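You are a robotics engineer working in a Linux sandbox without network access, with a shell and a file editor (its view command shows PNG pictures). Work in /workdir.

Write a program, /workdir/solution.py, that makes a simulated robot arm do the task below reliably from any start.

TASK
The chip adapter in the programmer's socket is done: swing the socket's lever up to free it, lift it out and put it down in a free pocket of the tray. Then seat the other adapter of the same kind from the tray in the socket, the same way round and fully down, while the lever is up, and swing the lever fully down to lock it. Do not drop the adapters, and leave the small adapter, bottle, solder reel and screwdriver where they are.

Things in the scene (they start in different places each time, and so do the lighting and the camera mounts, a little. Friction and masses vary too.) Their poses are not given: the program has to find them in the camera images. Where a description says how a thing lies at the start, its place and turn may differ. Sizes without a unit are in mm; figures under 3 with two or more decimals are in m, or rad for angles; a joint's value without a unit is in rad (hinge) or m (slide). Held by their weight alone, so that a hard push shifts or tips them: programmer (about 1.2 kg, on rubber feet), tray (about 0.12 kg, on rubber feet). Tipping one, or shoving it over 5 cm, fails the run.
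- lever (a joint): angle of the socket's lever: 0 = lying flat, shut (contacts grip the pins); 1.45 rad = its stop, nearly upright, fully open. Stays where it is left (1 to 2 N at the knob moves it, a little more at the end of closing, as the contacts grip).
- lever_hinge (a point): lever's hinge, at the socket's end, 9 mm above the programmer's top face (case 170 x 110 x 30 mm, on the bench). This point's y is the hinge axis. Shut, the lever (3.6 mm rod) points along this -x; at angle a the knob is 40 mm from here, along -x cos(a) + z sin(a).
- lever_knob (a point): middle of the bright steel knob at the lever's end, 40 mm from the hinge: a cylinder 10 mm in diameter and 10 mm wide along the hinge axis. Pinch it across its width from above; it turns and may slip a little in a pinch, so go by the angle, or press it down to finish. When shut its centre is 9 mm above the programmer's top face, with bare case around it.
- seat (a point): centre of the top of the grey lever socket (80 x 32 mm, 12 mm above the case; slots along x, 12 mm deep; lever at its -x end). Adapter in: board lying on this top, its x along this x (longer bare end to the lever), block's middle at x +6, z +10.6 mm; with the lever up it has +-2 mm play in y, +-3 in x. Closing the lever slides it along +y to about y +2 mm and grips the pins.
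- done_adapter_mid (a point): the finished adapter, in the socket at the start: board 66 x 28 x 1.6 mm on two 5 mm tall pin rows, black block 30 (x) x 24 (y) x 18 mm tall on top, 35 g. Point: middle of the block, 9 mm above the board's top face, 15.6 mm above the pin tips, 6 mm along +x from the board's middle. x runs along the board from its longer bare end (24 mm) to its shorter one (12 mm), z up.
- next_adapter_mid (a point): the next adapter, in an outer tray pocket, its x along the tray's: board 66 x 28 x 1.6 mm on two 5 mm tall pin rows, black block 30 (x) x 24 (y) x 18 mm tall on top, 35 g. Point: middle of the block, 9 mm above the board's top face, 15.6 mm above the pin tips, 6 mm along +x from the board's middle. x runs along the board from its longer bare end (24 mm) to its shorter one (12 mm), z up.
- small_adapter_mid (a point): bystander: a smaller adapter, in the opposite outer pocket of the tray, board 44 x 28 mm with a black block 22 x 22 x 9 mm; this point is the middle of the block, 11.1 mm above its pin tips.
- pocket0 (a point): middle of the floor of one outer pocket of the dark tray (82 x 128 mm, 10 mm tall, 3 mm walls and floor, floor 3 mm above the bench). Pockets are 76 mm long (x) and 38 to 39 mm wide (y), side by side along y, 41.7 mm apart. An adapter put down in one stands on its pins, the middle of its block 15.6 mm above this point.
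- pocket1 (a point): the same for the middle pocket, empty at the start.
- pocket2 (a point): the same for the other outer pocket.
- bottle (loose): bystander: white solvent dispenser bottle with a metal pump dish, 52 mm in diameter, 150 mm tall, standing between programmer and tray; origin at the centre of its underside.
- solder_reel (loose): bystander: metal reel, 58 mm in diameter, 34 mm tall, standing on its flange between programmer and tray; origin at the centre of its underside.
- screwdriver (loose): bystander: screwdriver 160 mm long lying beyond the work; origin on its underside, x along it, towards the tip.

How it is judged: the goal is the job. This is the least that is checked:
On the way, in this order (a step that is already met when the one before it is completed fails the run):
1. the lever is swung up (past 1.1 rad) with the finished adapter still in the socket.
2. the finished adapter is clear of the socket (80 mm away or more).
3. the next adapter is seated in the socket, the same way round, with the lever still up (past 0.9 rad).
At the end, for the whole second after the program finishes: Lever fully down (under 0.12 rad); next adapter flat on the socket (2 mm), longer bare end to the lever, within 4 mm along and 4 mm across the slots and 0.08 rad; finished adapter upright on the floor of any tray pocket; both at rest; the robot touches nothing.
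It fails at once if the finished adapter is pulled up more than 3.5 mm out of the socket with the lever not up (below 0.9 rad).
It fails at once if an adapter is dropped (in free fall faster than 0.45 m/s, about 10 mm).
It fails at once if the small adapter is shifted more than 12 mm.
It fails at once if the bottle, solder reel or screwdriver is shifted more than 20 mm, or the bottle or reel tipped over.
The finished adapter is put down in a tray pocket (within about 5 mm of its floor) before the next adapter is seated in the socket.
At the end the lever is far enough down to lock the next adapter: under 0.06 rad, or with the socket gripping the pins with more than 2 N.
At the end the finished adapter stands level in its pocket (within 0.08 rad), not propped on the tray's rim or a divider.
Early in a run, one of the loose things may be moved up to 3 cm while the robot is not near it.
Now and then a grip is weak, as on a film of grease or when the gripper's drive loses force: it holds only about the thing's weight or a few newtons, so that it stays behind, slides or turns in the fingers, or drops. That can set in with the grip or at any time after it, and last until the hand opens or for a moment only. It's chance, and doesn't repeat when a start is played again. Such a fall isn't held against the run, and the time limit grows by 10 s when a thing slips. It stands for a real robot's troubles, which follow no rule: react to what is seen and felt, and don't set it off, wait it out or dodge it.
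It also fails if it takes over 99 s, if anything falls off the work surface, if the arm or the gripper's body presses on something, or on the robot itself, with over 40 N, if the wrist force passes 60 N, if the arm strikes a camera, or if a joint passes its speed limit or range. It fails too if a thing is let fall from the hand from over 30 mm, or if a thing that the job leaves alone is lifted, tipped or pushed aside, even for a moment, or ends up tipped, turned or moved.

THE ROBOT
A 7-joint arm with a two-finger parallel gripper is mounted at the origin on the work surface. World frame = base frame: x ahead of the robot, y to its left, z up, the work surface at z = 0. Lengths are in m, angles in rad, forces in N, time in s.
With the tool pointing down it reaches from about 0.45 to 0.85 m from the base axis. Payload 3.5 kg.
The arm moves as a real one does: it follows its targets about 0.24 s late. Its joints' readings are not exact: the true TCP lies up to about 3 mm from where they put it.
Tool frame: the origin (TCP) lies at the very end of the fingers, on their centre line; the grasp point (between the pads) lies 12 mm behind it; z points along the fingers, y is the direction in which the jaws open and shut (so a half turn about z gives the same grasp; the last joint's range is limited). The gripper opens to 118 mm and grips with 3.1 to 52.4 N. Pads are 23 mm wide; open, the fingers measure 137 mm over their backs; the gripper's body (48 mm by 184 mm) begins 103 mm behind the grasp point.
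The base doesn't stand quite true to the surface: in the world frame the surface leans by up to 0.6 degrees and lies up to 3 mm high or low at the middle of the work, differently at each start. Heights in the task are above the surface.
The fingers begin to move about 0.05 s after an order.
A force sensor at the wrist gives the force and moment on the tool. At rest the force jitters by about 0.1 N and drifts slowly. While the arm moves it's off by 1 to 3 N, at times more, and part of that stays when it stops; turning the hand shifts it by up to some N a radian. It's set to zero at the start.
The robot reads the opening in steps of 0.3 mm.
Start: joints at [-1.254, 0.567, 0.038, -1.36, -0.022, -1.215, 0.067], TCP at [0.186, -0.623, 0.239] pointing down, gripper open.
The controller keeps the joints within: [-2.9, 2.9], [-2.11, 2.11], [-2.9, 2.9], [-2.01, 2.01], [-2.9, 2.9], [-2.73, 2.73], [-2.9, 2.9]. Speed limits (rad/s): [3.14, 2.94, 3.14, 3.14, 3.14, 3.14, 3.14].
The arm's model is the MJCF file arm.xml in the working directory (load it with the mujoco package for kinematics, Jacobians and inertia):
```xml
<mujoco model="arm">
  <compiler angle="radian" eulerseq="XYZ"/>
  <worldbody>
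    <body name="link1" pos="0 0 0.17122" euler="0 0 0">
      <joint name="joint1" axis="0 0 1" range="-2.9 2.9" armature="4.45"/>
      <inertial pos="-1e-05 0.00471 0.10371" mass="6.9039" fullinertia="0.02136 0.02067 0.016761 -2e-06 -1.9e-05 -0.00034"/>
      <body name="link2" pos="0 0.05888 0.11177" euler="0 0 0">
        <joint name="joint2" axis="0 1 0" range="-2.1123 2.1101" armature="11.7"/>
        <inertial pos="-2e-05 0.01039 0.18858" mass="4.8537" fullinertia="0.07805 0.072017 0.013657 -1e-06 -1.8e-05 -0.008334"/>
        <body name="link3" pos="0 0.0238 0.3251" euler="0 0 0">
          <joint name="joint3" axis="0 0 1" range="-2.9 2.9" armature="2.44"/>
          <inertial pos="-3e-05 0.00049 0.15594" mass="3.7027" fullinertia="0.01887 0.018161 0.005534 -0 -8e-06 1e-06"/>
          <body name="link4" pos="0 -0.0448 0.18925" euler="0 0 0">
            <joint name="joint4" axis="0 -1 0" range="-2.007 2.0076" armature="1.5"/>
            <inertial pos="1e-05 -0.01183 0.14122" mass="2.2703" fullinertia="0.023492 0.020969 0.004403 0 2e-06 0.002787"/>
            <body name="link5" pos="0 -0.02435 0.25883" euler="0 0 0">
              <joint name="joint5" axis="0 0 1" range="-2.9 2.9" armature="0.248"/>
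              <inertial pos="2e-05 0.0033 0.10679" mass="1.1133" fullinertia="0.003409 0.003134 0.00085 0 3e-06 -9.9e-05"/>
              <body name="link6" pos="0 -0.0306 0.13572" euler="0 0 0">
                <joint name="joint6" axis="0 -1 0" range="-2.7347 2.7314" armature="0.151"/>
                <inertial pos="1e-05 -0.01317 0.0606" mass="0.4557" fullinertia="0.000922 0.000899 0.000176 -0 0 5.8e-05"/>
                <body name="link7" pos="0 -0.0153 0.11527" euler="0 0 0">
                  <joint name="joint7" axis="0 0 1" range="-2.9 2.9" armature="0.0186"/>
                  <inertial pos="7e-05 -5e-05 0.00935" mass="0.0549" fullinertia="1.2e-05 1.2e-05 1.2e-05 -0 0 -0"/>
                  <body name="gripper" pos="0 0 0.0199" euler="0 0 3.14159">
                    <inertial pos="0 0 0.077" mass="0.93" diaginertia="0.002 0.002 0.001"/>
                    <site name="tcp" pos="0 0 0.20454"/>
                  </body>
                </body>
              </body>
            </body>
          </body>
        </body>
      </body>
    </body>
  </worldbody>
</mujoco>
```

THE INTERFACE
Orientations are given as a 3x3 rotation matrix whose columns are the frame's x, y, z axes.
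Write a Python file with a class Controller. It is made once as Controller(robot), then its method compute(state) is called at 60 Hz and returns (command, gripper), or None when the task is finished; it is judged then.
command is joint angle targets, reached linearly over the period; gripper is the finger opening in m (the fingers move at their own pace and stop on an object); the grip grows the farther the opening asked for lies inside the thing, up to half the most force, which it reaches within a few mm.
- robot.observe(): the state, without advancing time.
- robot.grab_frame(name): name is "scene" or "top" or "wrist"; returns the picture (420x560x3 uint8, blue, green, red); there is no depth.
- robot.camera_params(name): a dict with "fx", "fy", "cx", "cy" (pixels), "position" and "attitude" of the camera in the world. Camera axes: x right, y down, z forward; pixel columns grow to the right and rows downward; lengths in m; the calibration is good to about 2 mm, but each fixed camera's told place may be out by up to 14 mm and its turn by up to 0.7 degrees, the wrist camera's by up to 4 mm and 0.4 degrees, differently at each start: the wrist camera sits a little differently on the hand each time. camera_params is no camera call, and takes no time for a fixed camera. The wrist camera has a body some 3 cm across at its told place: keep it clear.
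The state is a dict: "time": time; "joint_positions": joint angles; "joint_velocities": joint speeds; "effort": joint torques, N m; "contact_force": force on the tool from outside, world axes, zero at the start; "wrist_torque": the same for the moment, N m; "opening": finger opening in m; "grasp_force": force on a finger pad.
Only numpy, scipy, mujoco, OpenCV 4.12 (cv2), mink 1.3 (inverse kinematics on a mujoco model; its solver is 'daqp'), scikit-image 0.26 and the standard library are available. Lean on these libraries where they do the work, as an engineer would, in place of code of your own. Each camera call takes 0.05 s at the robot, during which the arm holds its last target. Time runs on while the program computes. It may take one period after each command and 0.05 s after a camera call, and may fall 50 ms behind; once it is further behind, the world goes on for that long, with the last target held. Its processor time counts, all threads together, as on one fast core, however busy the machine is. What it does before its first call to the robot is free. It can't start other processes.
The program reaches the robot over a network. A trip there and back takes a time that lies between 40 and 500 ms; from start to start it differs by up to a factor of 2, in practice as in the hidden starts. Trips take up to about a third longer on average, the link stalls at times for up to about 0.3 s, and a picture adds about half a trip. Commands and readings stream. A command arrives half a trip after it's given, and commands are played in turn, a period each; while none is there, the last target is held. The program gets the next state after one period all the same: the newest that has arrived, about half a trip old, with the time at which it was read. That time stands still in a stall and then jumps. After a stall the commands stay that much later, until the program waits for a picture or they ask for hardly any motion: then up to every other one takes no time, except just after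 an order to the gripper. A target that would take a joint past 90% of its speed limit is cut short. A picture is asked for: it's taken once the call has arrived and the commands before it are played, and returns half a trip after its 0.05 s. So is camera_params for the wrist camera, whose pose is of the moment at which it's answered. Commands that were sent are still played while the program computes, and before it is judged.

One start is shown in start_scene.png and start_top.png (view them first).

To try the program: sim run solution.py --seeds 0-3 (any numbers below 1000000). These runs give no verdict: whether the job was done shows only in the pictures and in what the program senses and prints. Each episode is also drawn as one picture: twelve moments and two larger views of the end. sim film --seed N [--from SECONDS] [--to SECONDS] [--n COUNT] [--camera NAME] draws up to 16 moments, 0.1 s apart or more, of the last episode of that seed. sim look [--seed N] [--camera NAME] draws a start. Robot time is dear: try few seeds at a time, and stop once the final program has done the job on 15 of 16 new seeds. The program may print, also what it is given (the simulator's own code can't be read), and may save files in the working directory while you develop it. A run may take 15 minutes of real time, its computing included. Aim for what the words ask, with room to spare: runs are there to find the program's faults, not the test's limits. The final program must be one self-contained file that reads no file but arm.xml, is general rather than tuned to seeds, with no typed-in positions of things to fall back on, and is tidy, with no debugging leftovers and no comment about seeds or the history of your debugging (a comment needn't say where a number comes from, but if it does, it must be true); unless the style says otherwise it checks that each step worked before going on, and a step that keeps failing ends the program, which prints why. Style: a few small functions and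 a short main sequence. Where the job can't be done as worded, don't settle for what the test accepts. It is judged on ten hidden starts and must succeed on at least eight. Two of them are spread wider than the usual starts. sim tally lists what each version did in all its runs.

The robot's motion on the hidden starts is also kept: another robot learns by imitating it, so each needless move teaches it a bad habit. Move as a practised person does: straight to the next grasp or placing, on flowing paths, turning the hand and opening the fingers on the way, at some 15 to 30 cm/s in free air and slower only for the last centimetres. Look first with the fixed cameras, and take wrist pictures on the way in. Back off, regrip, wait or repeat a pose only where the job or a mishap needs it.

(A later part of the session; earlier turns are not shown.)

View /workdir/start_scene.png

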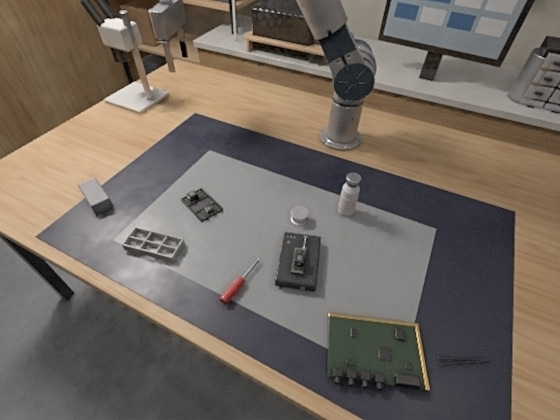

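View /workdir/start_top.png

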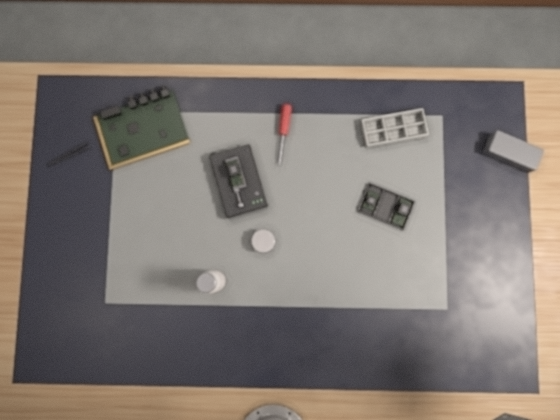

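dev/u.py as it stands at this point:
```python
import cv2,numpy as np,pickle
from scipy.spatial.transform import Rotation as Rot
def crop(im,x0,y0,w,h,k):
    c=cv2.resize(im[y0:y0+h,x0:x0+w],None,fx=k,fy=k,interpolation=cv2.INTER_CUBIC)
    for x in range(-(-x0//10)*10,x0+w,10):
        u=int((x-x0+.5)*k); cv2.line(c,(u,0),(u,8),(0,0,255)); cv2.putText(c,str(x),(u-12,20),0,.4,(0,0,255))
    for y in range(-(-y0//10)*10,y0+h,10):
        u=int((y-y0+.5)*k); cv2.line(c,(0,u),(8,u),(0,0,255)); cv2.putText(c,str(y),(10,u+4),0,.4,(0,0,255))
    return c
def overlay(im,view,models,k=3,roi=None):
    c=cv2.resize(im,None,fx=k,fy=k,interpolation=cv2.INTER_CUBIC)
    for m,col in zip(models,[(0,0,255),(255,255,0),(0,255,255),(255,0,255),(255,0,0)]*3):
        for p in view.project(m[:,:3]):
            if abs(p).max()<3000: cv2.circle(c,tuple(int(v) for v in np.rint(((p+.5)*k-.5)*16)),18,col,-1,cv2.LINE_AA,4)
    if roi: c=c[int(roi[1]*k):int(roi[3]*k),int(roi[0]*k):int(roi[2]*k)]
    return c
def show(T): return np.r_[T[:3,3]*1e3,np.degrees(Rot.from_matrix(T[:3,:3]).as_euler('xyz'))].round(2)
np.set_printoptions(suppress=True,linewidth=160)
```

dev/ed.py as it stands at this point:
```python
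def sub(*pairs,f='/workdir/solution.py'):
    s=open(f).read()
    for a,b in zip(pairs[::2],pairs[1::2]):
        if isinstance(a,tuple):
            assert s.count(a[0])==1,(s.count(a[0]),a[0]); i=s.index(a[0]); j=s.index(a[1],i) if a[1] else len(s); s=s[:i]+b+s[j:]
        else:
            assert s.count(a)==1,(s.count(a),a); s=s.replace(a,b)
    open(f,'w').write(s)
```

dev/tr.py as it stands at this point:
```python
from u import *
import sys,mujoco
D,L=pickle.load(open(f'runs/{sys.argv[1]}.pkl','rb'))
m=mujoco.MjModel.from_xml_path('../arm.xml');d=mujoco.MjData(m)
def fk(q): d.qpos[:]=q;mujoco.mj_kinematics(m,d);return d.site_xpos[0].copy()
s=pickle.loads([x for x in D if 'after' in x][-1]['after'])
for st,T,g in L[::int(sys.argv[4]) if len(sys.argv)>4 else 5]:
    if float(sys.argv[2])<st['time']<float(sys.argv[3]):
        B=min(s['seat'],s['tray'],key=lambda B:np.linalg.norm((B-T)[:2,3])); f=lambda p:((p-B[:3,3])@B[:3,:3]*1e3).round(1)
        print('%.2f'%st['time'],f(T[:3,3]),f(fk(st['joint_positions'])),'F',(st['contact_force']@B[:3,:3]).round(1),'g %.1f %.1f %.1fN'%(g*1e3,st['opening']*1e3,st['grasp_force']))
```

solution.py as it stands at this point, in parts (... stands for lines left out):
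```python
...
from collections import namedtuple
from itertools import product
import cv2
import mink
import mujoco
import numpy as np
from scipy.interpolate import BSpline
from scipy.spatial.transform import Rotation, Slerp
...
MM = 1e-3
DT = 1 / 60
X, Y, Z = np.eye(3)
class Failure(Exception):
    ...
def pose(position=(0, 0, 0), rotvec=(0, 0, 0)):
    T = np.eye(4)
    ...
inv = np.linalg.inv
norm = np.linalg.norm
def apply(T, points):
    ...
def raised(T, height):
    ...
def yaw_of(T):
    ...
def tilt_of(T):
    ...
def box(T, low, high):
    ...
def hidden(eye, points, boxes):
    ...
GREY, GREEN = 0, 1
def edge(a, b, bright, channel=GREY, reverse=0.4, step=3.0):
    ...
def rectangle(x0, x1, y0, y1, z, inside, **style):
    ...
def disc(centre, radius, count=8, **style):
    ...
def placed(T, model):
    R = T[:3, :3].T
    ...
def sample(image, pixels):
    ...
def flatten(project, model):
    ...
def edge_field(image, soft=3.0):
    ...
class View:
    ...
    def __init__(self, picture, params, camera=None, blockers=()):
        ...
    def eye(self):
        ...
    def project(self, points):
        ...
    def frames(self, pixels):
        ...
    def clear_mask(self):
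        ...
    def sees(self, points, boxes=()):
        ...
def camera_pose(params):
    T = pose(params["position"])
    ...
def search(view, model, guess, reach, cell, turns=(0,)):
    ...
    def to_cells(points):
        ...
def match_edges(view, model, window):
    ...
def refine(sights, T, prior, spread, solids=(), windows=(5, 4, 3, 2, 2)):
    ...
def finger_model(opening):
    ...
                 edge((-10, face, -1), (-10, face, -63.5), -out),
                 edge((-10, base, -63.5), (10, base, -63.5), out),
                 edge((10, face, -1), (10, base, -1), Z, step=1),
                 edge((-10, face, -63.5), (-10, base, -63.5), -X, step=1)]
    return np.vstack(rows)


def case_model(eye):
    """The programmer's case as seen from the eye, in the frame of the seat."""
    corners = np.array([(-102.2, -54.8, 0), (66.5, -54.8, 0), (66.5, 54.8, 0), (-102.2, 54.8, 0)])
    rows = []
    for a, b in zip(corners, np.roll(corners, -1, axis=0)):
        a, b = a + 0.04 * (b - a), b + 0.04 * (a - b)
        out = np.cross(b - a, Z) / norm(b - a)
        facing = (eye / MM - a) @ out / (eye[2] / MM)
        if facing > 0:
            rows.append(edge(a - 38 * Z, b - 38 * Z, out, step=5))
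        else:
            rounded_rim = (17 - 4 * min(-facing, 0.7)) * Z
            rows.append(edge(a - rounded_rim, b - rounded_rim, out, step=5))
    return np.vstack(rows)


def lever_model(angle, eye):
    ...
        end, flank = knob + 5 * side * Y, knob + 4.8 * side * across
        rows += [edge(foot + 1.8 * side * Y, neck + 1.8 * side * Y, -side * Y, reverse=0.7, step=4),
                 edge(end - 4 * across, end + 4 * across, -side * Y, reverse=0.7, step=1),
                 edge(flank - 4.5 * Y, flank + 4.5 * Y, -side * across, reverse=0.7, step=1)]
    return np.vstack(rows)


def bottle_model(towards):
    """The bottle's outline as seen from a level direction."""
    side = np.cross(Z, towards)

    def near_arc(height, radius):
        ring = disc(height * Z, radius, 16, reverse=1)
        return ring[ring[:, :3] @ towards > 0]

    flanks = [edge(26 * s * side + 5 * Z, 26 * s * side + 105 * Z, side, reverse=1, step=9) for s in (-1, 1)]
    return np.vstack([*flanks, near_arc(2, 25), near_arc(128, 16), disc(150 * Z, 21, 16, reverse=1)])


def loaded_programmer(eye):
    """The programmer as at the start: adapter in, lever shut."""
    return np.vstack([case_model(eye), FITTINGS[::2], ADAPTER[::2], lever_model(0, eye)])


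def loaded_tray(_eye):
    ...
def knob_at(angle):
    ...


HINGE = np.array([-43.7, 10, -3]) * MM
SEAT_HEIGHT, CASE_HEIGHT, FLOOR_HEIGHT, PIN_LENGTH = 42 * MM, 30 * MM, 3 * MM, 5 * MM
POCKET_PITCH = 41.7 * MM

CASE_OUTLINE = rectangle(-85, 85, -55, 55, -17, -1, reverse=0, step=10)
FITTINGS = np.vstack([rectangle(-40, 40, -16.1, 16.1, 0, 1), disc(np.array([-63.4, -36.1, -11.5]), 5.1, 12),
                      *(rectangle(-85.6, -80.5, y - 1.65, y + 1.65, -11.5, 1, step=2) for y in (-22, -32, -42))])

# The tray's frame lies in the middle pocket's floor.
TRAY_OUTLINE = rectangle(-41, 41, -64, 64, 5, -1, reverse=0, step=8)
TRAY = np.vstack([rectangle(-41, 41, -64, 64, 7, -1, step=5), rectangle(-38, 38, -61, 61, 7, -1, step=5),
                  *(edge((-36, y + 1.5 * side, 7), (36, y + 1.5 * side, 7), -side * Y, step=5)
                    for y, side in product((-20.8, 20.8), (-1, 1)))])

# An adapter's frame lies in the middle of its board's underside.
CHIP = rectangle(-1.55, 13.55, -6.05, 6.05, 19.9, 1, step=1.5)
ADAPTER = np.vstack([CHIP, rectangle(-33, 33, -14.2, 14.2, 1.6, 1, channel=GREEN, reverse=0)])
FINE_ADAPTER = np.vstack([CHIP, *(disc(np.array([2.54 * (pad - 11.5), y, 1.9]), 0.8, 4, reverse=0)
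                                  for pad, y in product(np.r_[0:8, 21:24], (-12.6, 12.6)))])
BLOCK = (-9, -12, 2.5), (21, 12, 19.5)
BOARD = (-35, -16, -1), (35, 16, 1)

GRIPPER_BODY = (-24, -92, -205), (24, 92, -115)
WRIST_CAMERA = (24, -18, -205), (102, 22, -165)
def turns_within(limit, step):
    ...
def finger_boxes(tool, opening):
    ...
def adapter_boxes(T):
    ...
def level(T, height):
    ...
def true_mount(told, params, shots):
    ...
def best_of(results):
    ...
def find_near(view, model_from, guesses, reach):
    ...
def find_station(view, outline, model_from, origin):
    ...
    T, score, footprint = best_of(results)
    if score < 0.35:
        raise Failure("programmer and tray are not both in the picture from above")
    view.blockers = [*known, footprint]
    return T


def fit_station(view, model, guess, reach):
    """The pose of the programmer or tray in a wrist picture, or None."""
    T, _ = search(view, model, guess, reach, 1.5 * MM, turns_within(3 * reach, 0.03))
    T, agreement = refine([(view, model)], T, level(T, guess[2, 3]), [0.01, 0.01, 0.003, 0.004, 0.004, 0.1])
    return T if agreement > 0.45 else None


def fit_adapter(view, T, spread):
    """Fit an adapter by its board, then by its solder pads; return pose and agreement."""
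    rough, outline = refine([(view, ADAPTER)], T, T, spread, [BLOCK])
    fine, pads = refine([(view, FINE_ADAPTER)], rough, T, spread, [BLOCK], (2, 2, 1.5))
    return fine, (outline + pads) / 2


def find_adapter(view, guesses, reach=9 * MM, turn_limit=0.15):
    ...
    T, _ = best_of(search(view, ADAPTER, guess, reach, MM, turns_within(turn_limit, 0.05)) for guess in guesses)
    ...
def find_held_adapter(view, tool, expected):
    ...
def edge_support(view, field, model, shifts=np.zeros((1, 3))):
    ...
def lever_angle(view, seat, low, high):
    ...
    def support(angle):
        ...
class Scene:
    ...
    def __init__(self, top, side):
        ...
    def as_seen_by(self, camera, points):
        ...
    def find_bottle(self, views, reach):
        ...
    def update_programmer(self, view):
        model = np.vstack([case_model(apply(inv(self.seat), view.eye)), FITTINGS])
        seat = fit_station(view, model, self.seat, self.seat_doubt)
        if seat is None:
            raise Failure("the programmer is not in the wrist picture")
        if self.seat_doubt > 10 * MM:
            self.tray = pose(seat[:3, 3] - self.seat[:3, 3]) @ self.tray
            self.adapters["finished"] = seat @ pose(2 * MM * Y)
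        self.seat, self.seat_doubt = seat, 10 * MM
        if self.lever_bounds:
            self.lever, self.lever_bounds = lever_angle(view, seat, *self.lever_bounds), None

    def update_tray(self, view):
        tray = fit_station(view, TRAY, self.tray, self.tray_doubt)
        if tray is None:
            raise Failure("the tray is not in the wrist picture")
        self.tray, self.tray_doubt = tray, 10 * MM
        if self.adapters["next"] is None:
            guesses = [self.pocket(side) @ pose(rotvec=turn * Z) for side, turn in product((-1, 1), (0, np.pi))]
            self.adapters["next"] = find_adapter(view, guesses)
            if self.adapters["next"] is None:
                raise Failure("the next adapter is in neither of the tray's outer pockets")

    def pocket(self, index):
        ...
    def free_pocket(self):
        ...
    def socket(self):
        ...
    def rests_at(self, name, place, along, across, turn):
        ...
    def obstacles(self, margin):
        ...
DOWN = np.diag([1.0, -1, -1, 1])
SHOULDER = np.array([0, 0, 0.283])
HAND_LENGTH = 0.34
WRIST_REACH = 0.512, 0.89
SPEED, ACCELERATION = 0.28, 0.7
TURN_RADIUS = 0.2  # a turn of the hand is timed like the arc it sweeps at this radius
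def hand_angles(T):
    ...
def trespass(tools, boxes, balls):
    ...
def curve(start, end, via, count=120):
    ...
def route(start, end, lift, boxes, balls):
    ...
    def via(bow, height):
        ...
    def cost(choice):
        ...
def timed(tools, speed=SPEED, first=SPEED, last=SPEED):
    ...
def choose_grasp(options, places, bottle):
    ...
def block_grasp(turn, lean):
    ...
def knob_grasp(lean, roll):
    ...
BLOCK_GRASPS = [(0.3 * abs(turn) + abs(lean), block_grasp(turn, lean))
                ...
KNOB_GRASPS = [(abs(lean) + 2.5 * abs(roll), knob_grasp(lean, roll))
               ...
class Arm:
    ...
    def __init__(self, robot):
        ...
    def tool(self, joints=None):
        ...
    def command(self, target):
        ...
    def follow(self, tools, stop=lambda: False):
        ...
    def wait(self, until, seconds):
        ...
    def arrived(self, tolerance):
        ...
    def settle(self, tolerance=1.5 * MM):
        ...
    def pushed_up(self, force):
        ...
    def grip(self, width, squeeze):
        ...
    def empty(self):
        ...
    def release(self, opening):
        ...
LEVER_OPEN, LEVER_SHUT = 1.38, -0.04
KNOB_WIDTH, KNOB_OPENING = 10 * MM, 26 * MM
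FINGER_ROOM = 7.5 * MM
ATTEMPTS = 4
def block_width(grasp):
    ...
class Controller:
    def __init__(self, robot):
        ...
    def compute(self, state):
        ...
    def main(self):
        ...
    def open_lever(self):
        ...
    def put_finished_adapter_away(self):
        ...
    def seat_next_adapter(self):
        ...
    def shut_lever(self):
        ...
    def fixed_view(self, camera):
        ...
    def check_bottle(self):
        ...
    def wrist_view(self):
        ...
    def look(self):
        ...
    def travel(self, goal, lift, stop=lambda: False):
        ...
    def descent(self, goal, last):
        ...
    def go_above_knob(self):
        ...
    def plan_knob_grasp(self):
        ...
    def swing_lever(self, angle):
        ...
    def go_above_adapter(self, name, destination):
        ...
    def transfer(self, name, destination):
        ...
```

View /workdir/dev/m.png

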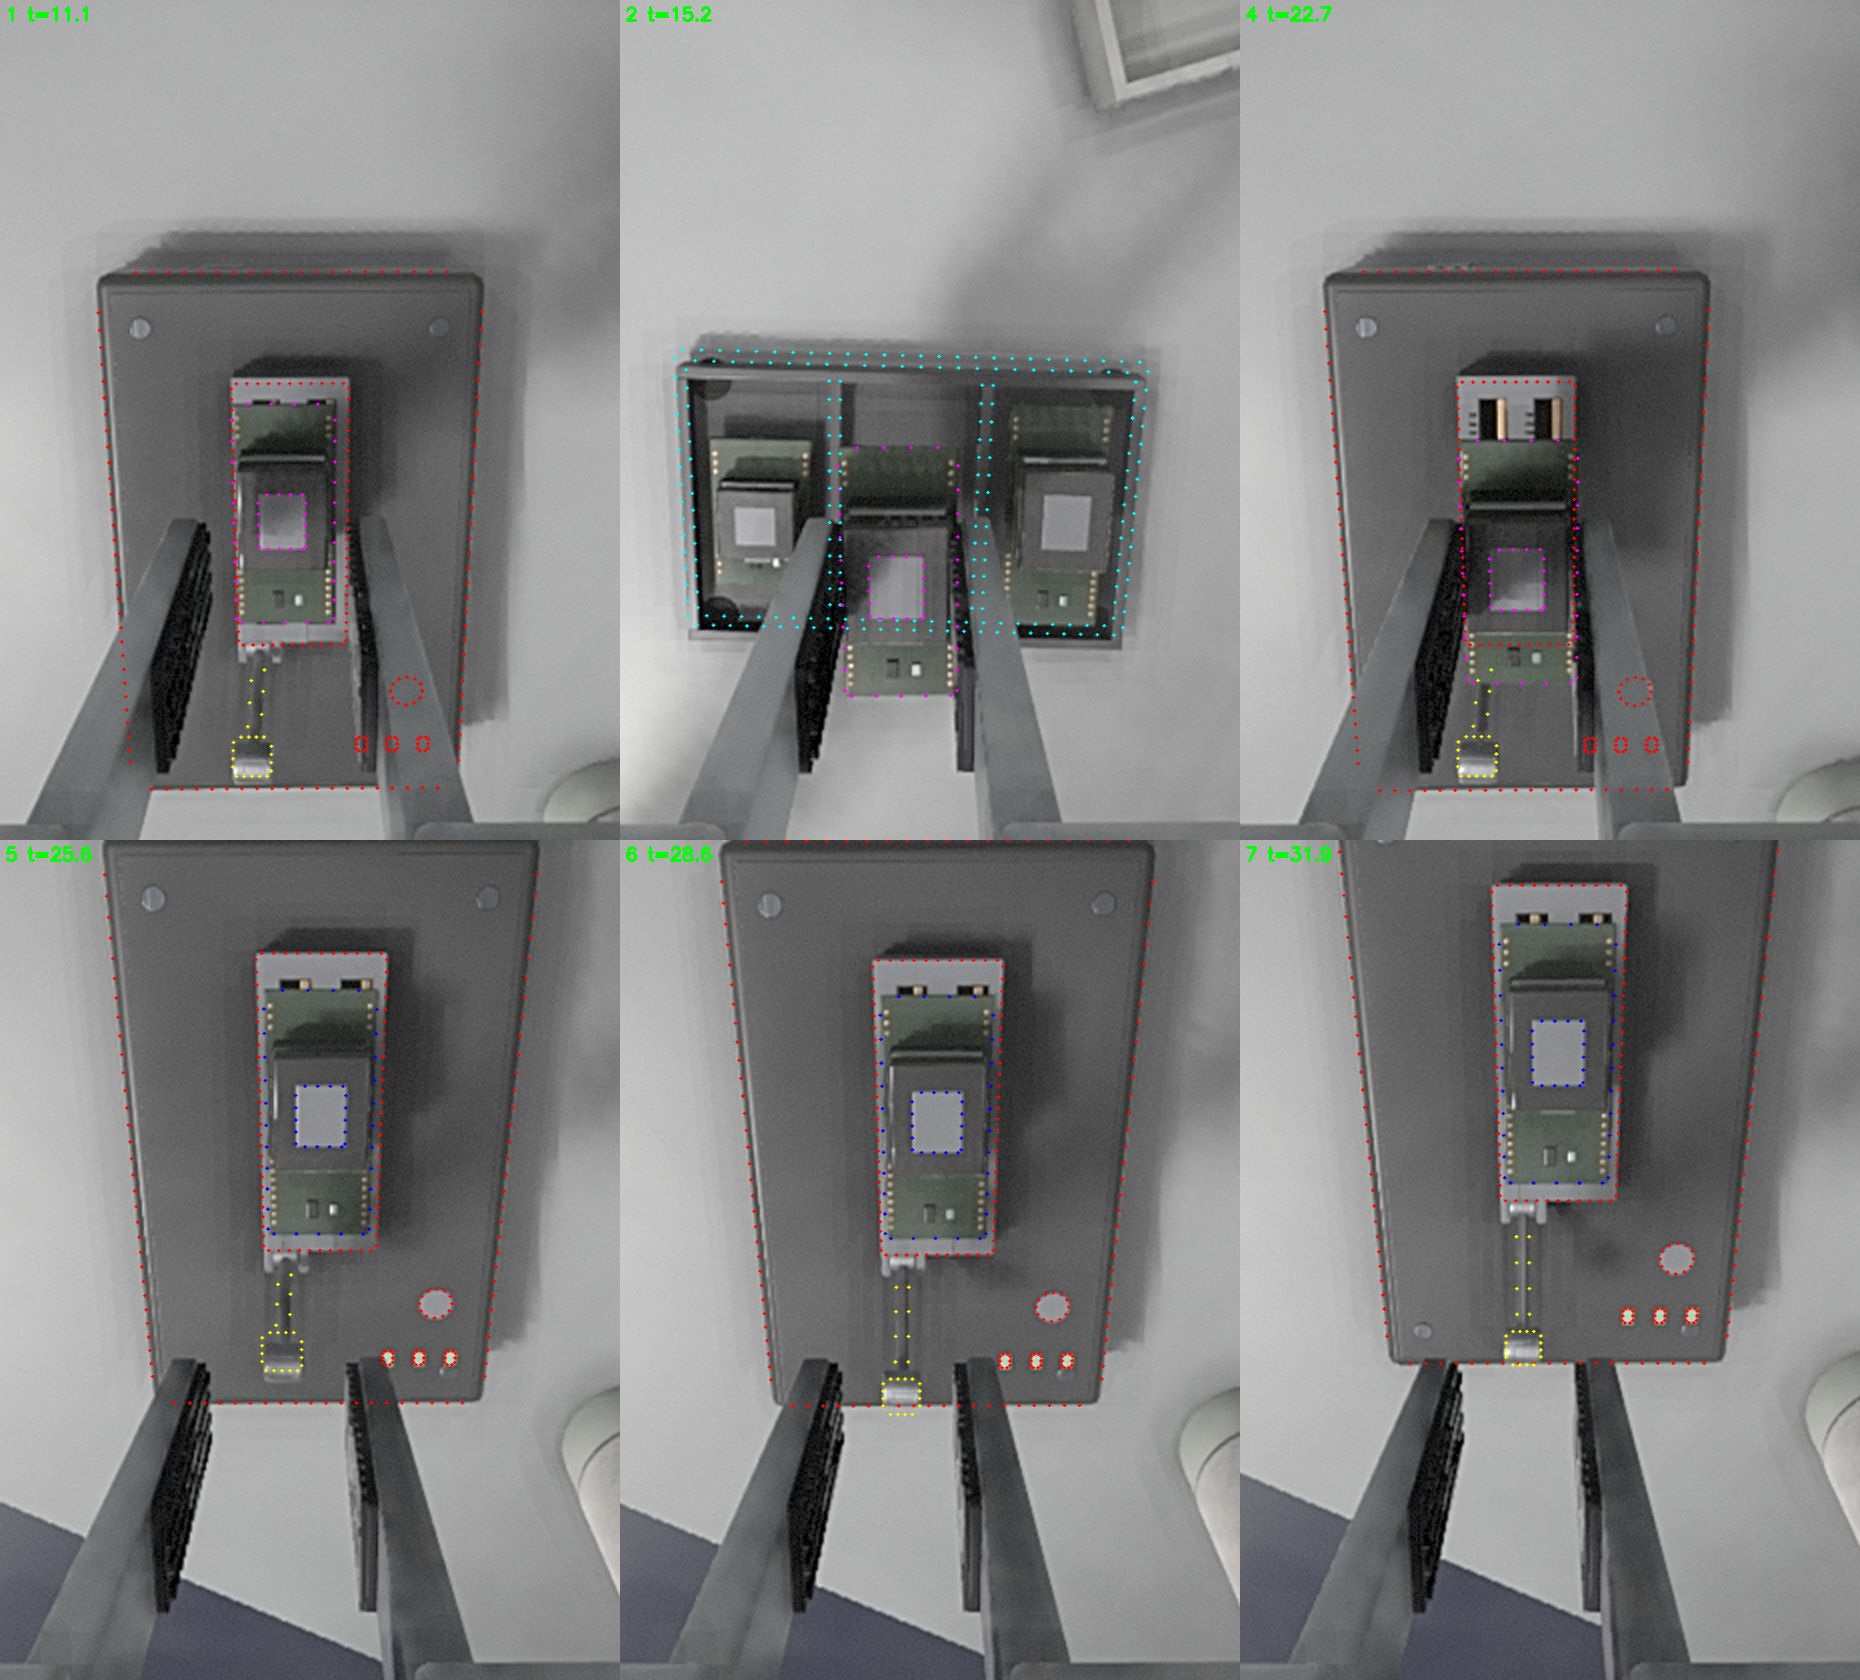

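```bash
cd /workdir; cat > dev/sysid2.py <<'E'
import sys; sys.path[:0]=['.','dev']
from u import *; from solution import *
D,L=pickle.load(open('dev/runs/425217.pkl','rb'))
class R: observe=lambda s:L[0][0]
a=Arm(R()); c=np.array([a.command(l[1])[0] for l in L]); t=np.array([l[0]['time'] for l in L]); q=np.array([l[0]['joint_positions'] for l in L]); v=np.array([l[0]['joint_velocities'] for l in L])
print(max(norm((a.tool(ci)-l[1])[:3,3]) for ci,l in zip(c,L)))
im=np.full((1200,1800,3),255,'u1')
for r,(t0,t1) in enumerate([(9.8,14),(15.2,19.4),(.8,5)]):
  k=np.where((t>t0)&(t<t1))[0]; cv2.line(im,(0,200+400*r),(1800,200+400*r),(0,0,0))
  for j,col in((0,(0,0,0)),(1,(255,0,0)),(3,(0,150,0)),(5,(0,0,255))):
    for y,w in((np.gradient(c[:,j])*60,1),(v[:,j],2)):
      cv2.polylines(im,[np.c_[(t[k]-t0)*400,200+400*r-y[k]*300].astype('i')],0,col,w)
cv2.imwrite('dev/m.png',im)
E
python dev/sysid2.py
```

View /workdir/dev/m.png

```text
0.000553585669280156
```

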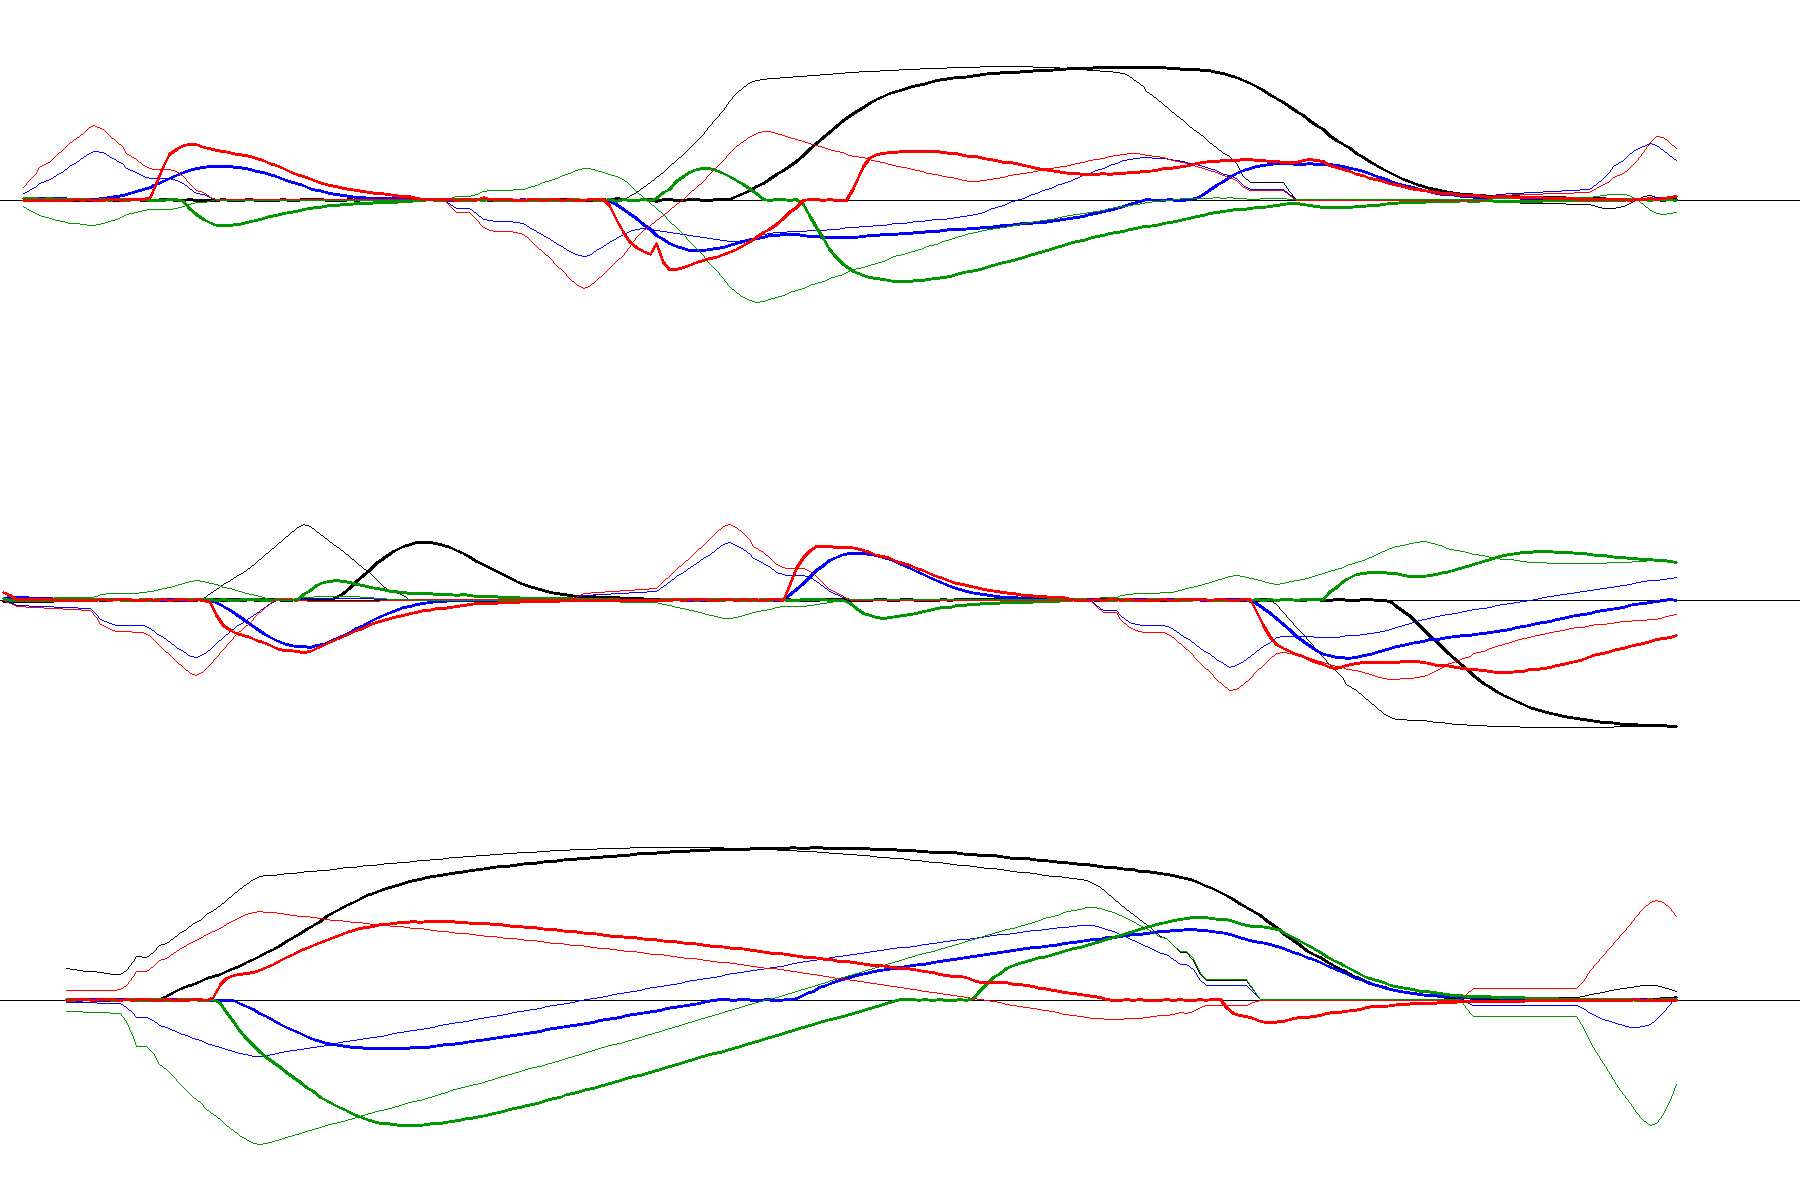

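```bash
cd /workdir; cat > dev/sysid3.py <<'E'
import sys; sys.path[:0]=['.','dev']
from u import *; from solution import *
from scipy.optimize import least_squares
from multiprocessing import Pool
def load(tag):
  D,L=pickle.load(open(f'dev/runs/{tag}.pkl','rb'))
  class R: observe=lambda s:L[0][0]
  a=Arm(R()); c=np.array([a.command(l[1])[0] for l in L]); t=np.array([l[0]['time'] for l in L]); q=np.array([l[0]['joint_positions'] for l in L]); F=np.array([norm(l[0]['contact_force']) for l in L])
  return t,c,q,F
h=1/120
def sim(p,t,c):
  d,t1,tau,Ti,f=p; tt=np.arange(t[0],t[-1],h); u=np.interp(tt-d,t,c).tolist(); r=q=u[0];I=0;o=[]
  a=1-np.exp(-h/t1);b=1-np.exp(-h/tau)
  for x in u:
    r+=(x-r)*a; e=r-q; I+=e*h/Ti; w=e+I; w=w-f if w>f else w+f if w<-f else 0; q+=w*b; o.append(q)
  return np.interp(t,tt,o)
def job(a):
  tag,j=a;t,c,q,F=load(tag); k=t<24;t,c,q,F=t[k],c[k],q[k],F[k]
  v=abs(np.gradient(q[:,j]))*60; w=(F<3)/(1+v/.08)
  r=least_squares(lambda p:(sim(p,t,c[:,j])-q[:,j])*w*1e3,[.2,.1,.03,.2,.005],bounds=([0,.01,.003,.03,0],[.5,.3,.3,3,.1]),x_scale=[.1,.1,.03,.1,.005],loss='soft_l1',f_scale=.3)
  return tag,j,r.x.round(4),np.std(r.fun).round(2)
for r in Pool(4).map(job,[(g,j) for j in(0,1,3,5,6) for g in('425217','407651')]): print(*r)
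E
OMP_NUM_THREADS=1 python dev/sysid3.py; cd dev; python -c "
from u import *
import sys; sys.path.insert(0,'..'); from solution import *
rows=[]
for tag,idx in(('425217',(0,1,4,5,6)),('407651',(0,1,5,6,7))):
  D,L=pickle.load(open(f'runs/{tag}.pkl','rb')); W=[d for d in D if d['n']=='wrist'];o=[]
  for i in idx:
    d=W[i]; s=pickle.loads(d['after']); v=View(d['im'],d['c'],d['T']@d['M']); p=v.project(apply(s['seat'],knob_at(s['lever']))).astype(int)
    m=lever_model(s['lever'],apply(inv(s['seat']),v.eye)); h=m[:1].copy();h[0,:3]=HINGE
    o.append(overlay(d['im'],v,[placed(s['seat'],np.vstack([m,h]))],6,(p[0]-28,p[1]-90,p[0]+28,p[1]+25)))
  rows.append(np.hstack(o))
cv2.imwrite('m.png',np.vstack(rows))"
```

View /workdir/dev/m.png

```text
425217 0 [0.1509 0.1929 0.0598 0.1425 0.0065] 0.36
407651 0 [0.1979 0.1863 0.0382 0.1856 0.0053] 0.59
425217 1 [0.2044 0.133  0.003  0.3134 0.0047] 0.77
407651 1 [0.2651 0.1226 0.003  0.2345 0.0032] 1.24
425217 3 [0.1739 0.1777 0.0212 0.1887 0.0057] 0.93
407651 3 [0.2395 0.1524 0.003  0.2167 0.0051] 0.93
425217 5 [0.1579 0.1856 0.0297 0.2058 0.005 ] 0.68
407651 5 [0.2018 0.1898 0.0317 0.1943 0.0034] 1.06
425217 6 [0.1417 0.1995 0.0412 0.2094 0.0015] 0.23
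407651 6 [0.1837 0.2017 0.0443 0.1968 0.0015] 0.27
```

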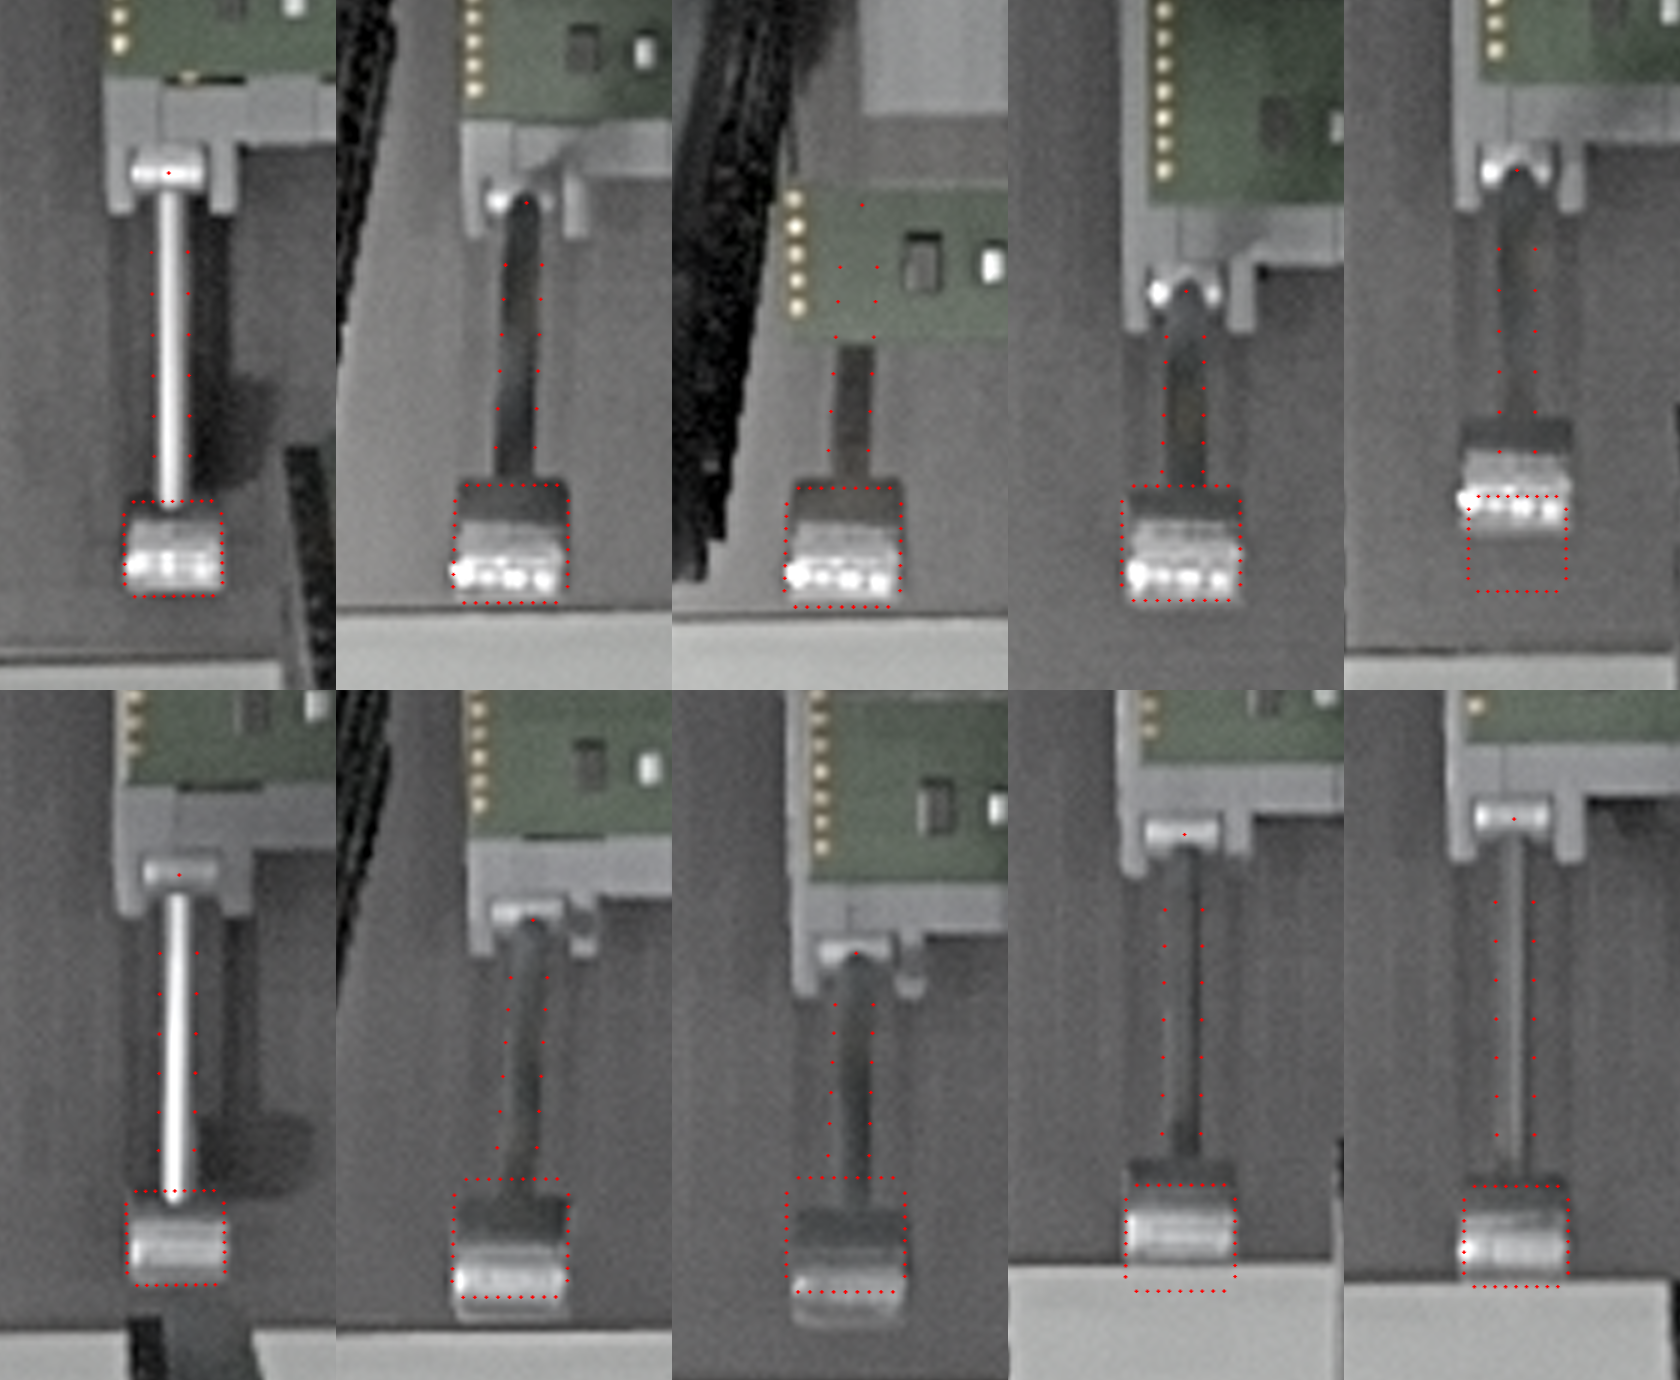

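```bash
cd /workdir/dev; python - <<'E'
from ed import sub
sub(('def case_model','def bottle_model'),'''def sides(x0, x1, y0, y1, eye):
    """The sides of a level rectangle: ends, outward direction, and whether each faces the eye."""
    corners = np.array([(x0, y0, 0), (x1, y0, 0), (x1, y1, 0), (x0, y1, 0)], float)
    for a, b in zip(corners, np.roll(corners, -1, axis=0)):
        out = np.cross(b - a, Z) / norm(b - a)
        yield a + 0.04 * (b - a), b + 0.04 * (a - b), out, (eye / MM - a) @ out > 0


def programmer_model(eye):
    """The programmer's edges as seen from the eye, in the frame of the seat."""
    rows = [FITTINGS]
    for a, b, out, facing in sides(-102.2, 66.5, -54.8, 54.8, eye):
        depth = 40 if facing else 17 - 2.5 * abs(out[0])
        rows.append(edge(a - depth * Z, b - depth * Z, out, step=12 if facing else 4))
    rows += [edge(a, b, -out) for a, b, out, facing in sides(-40, 40, -16.1, 16.1, eye) if not facing]
    return np.vstack(rows)


def tray_model(eye):
    """The tray's edges as seen from the eye, in the frame of the middle pocket's floor."""
    rows = [rectangle(-38, 38, -61, 61, 7, -1, reverse=0, step=4)]
    rows += [edge((-36, y + 1.5 * side, 7), (36, y + 1.5 * side, 7), -side * Y, reverse=0, step=6)
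             for y, side in product((-20.8, 20.8), (-1, 1))]
    for a, b, out, facing in sides(-41, 41, -64, 64, eye):
        if facing:
            rows += [edge(a + 7 * Z, b + 7 * Z, -out, reverse=0, step=8), edge(a - 3 * Z, b - 3 * Z, out, reverse=0, step=8)]
        else:
            rows.append(edge(a + 7 * Z, b + 7 * Z, out, step=4))
    return np.vstack(rows)


def lever_model(angle, eye):
    """Rod and knob as seen from the eye, in the frame of the seat.

    The knob is a mirror: it shows the dark case on its near side and the ceiling beyond that.
    """
    hinge, knob = HINGE / MM, knob_at(angle) / MM
    near = np.cross(Y, eye / MM - knob)
    near /= norm(near)
    horizon = 5 * np.sin(np.arccos(-near[2]) / 2)
    far = -np.sqrt(25 - horizon ** 2)
    rows = [edge(knob + at * near - 4.5 * Y, knob + at * near + 4.5 * Y, bright * near, reverse=0, step=1.2)
            for at, bright in ((5, 1), (horizon, -1), (far, 1))]
    for out in (-Y, Y):
        end, foot = knob + 5 * out, hinge + 1.8 * out
        rows += [edge(foot + 0.15 * (knob - hinge), foot + 0.8 * (knob - hinge), out, reverse=1, step=4),
                 edge(end + far * near, end + horizon * near, -out, reverse=0, step=0.8),
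                 edge(end + horizon * near, end + 5 * near, out, reverse=0, step=1)]
    return np.vstack(rows)


''',
('FITTINGS = ',"# An adapter's frame"),'''TRAY_OUTLINE = rectangle(-41, 41, -64, 64, 5, -1, reverse=0, step=8)
BUTTON = disc(np.array([-63.4, -36.1, -11.5]), 5.1, 12)
LAMPS = [rectangle(-85.6, -80.5, y - 1.65, y + 1.65, -11.5, 1, step=2) for y in (-22, -32, -42)]
SCREWS = [disc(np.array([x, y, -11.7]), 2.7, reverse=0.8) for x, y in ((52, 42), (52, -42), (-88, 42))]
FITTINGS = np.vstack([BUTTON, *LAMPS, *SCREWS])

''',
'np.vstack([case_model(eye), FITTINGS[::2], ADAPTER[::2], lever_model(0, eye)])','np.vstack([programmer_model(eye)[len(FITTINGS):], BUTTON, ADAPTER[::2], lever_model(0, eye)[::2]])',
('def fit_station','def fit_adapter'),'''def fit_station(view, model_from, guess, reach):
    """The pose of the programmer or tray in a wrist picture, or None."""
    T = guess
    for span, cell, turns in ((reach, 1.5 * MM, turns_within(3 * reach, 0.03)), (8 * MM, 0.7 * MM, (0,))):
        model = model_from(apply(inv(T), view.eye))
        T, _ = search(view, model, T, span, cell, turns)
        T, agreement = refine([(view, model)], T, level(T, guess[2, 3]), [0.01, 0.01, 0.003, 0.004, 0.004, 0.1])
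    return T if agreement > 0.45 else None


''',
('        model = np.vstack([case_model(apply',', self.seat, self.seat_doubt)'),'        seat = fit_station(view, programmer_model',
'fit_station(view, TRAY,','fit_station(view, tray_model,')
E
cat > re.py.txt <<'E'
E
rm re.py.txt; cat > rp.py <<'E'
from u import *
import sys,glob; sys.path.insert(0,'..'); from solution import *
import solution as S
Q=[];rf=S.refine
def r2(*a,**k): r=rf(*a,**k);Q.append(round(float(r[1]),2));return r
S.refine=r2
for f in ([f'runs/{a}.pkl' for a in sys.argv[1:]] or sorted(glob.glob('runs/*.pkl'))):
  D,L=pickle.load(open(f,'rb')); print(f)
  for d in D:
    if 'after' not in d: continue
    s=pickle.loads(d['after']); T=d['T']; v=View(d['im'],d['c'],T@d['M'],finger_boxes(T,d['st']['opening'])); Q.clear()
    if d['held2'] is not None: v.blockers+=adapter_boxes(T@d['held2'])
    near=norm((T-s['seat'])[:2,3])<norm((T-s['tray'])[:2,3])
    B=fit_station(v,programmer_model,s['seat'],.01) if near else fit_station(v,tray_model,s['tray'],.03)
    if B is None: print('none',Q); continue
    o=''
    if near and d['held2'] is None:
      fld=np.dstack(edge_field(v.image[...,0],soft=8)); A=np.arange(-.08,1.5,.01); sc=np.array([edge_support(v,fld,placed(B,lever_model(a,apply(inv(B),v.eye))))[0] for a in A]); k=sc.argmax(); s2=np.where(abs(A-A[k])>.25,sc,0)
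      o='lev %.2f (%.2f) 2nd %.2f (%.2f)'%(A[k],sc[k],A[s2.argmax()],s2.max())
    fr=[show(inv(B)@fit_adapter(v,a,[.01,.01,.004,.1,.1,.2])[0]).round(1) for a in s['adapters'].values() if a is not None and d['held2'] is None and norm((a-B)[:2,3])<.1]
    print('%.1f'%d['t'],show(B).round(1),Q[:2],o,*fr)
E
python rp.py; python tr.py 407651 19.3 24.5 12
```

```text
runs/407651.pkl
5.8 [526.3 119.4  41.4  -0.    0.1  30.8] [0.96, 0.96] lev 0.02 (0.45) 2nd 1.08 (0.21) [ 0.   2.1 -0.4  0.8  0.2 -0.1]
11.1 [526.  119.   41.    0.2   0.1  30.6] [0.88, 0.89] lev 1.28 (0.40) 2nd -0.02 (0.19) [0.6 2.  0.  0.6 0.2 0.1]
15.2 [ 624.6 -171.     0.8   -0.     0.1   -6.2] [0.88, 0.88] 
18.5 [ 625.1 -171.     0.9    0.1    0.2   -6.2] [0.87, 0.87]  [ 6.   1.3  4.9 -0.  -1.3 -0.3] [ -0.1 -41.6   5.3  -0.2   0.2   0. ]
22.7 [525.7 119.7  41.2   0.1   0.   30.6] [0.93, 0.93] 
25.6 [526.  120.3  41.4   0.1   0.   30.6] [0.97, 0.97] lev 1.27 (0.37) 2nd -0.08 (0.25) [-1.4  0.4 -1.1  0.6  0.3 -0.1]
28.6 [525.9 120.2  41.2   0.1   0.1  30.6] [0.97, 0.96] lev 0.13 (0.33) 2nd 1.07 (0.32) [-1.4  0.5 -0.9  0.4  0.3 -0.2]
31.9 [526.  120.3  41.5   0.1   0.1  30.6] [0.97, 0.97] lev 0.21 (0.36) 2nd 0.78 (0.30) [-1.5  0.5 -0.9  0.5  0.2 -0.1]
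36.5 [526.  120.4  41.5   0.1   0.2  30.6] [0.97, 0.97] lev 0.16 (0.47) 2nd 0.90 (0.32) [-1.5  1.5 -0.6  0.8  0.3 -0.2]
39.7 [526.  120.4  41.6   0.1   0.2  30.6] [0.97, 0.97] lev 0.16 (0.45) 2nd 0.91 (0.32) [-1.4  1.6 -0.5  0.8  0.1 -0.2]
runs/425217.pkl
4.6 [ 661.3 -139.7   42.1    0.1    0.2  -33.2] [0.93, 0.93] lev -0.01 (0.52) 2nd 0.85 (0.35) [-0.1  2.  -0.9  0.4  0.5  0.1]
9.8 [ 660.6 -138.4   41.9    0.2    0.1  -33.4] [0.79, 0.79] lev 1.29 (0.47) 2nd 0.03 (0.25) [ 0.   2.  -1.1  0.4  0.4 -0. ]
13.7 [587.6 201.3   5.1   0.1  -0.   15.9] [0.81, 0.81] 
16.8 [587.6 201.    4.4   0.    0.1  15.9] [0.9, 0.9]  [ 5.  -0.1  5.9  0.5  0.1 -0. ] [ 2.8 41.9  6.8  0.8 -0.  -0.1]
21.0 [ 660.6 -138.4   42.1    0.1    0.   -33.5] [0.9, 0.9] 
24.1 [ 661.1 -138.5   42.1    0.2    0.2  -33.5] [0.96, 0.95] lev 1.28 (0.45) 2nd 0.92 (0.20) [-0.9 -0.6 -0.6  0.5  0.5 -0.2]
26.7 [ 661.5 -138.3   42.2    0.1    0.2  -33.7] [0.97, 0.97] lev 1.14 (0.43) 2nd 0.54 (0.19) [-0.9 -0.6 -0.3  0.5  0.4 -0.2]
19.32 [  5.8 -41.5  10.4] [  6.4 -41.9  13.4] F [ 0.3  0.6 -0.2] g 31.5 31.6 0.0N
19.52 [  5.8 -41.5  10.4] [  6.2 -41.9  11.5] F [ 0.3  0.5 -0.1] g 20.0 31.6 0.0N
19.73 [  5.8 -41.5  10.8] [  6.1 -41.9  11.1] F [-0.1  0.9  3.2] g 20.0 23.9 26.2N
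19.92 [  5.7 -41.5  21.3] [  6.1 -41.9  11.1] F [-0.   0.8  3.4] g 20.0 23.9 26.2N
20.12 [  5.7 -41.5  48.3] [  6.1 -41.9  11.1] F [-0.1  0.8  3.3] g 20.0 23.9 26.2N
20.32 [ -0.3 -26.9  66.6] [  1.3 -41.   22.9] F [ 0.2  0.7 -1. ] g 20.0 23.9 4.2N
20.52 [-18.7  17.9  80. ] [  2.8 -41.2  49.5] F [-0.1  0.3 -0.5] g 20.0 23.7 26.2N
20.73 [-39.8  69.3  86.5] [ -1.5 -21.4  70.1] F [ 0.9 -0.4 -0.2] g 20.0 23.7 26.2N
20.92 [-61.  121.   88.6] [-20.1  21.   82.1] F [-0.3 -0.6 -0.9] g 20.0 23.7 26.2N
21.12 [ -25.1 -114.    48.5] [ -51.2 -218.3   49. ] F [1.1 1.4 0.1] g 20.0 23.7 26.2N
21.32 [-11.  -59.9  45.8] [ -36.7 -164.5   51. ] F [ 0.4  0.7 -0.9] g 20.0 23.7 26.2N
21.52 [  0.  -17.4  41.7] [ -22.1 -110.4   50.3] F [-0.   1.2 -0.5] g 20.0 23.7 26.2N
21.73 [ 4.  -2.2 39.8] [ -8.3 -58.5  47.4] F [0.4 0.2 1.3] g 20.0 23.7 26.2N
21.93 [ 4.1 -1.6 39.7] [  0.8 -22.5  43.8] F [ 0.5  1.1 -0.8] g 20.0 23.7 26.2N
22.12 [ 4.1 -1.6 39.7] [ 3.5 -7.  41.5] F [ 0.9  1.1 -0.8] g 20.0 23.7 26.2N
22.32 [ 4.1 -1.6 39.7] [ 4.1 -3.3 40.9] F [ 0.7  1.  -0.5] g 20.0 23.7 26.2N
22.75 [ 4.2 -1.  36.3] [ 4.3 -1.9 40.6] F [ 0.7  0.9 -0.3] g 20.0 23.7 26.2N
22.95 [ 4.3 -0.6 18. ] [ 4.4 -1.8 40.4] F [1.  0.9 0.4] g 20.0 23.7 26.2N
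23.14 [ 4.3 -0.6 13.5] [ 1.6  0.6 29.5] F [ 0.3  1.  -0.8] g 20.0 23.7 26.2N
23.35 [ 4.3 -0.6  9.9] [ 1.5  0.9 17.4] F [ 0.2  1.1 -0.3] g 20.0 23.7 26.2N
23.55 [ 4.3 -0.6  8.9] [ 3.8  0.1 13.2] F [ 0.7  1.  -0.2] g 20.0 23.7 26.2N
23.74 [ 4.4 -0.6  7.9] [ 4.8 -0.3 10.5] F [ 0.5  0.8 -0.4] g 20.0 23.7 26.2N
23.95 [ 4.9 -0.3 10.1] [ 5.  -0.4 10. ] F [-1.2  2.3 14.6] g 31.5 23.7 26.2N
24.15 [ 4.9 -0.3 15.4] [ 5.5 -0.5  9.4] F [ 0.6  0.8 -0.2] g 31.5 31.3 0.0N
24.35 [ 4.8 -0.3 35.7] [ 5.5 -0.5  9.4] F [0.5 0.9 0.3] g 31.5 31.6 0.0N
```

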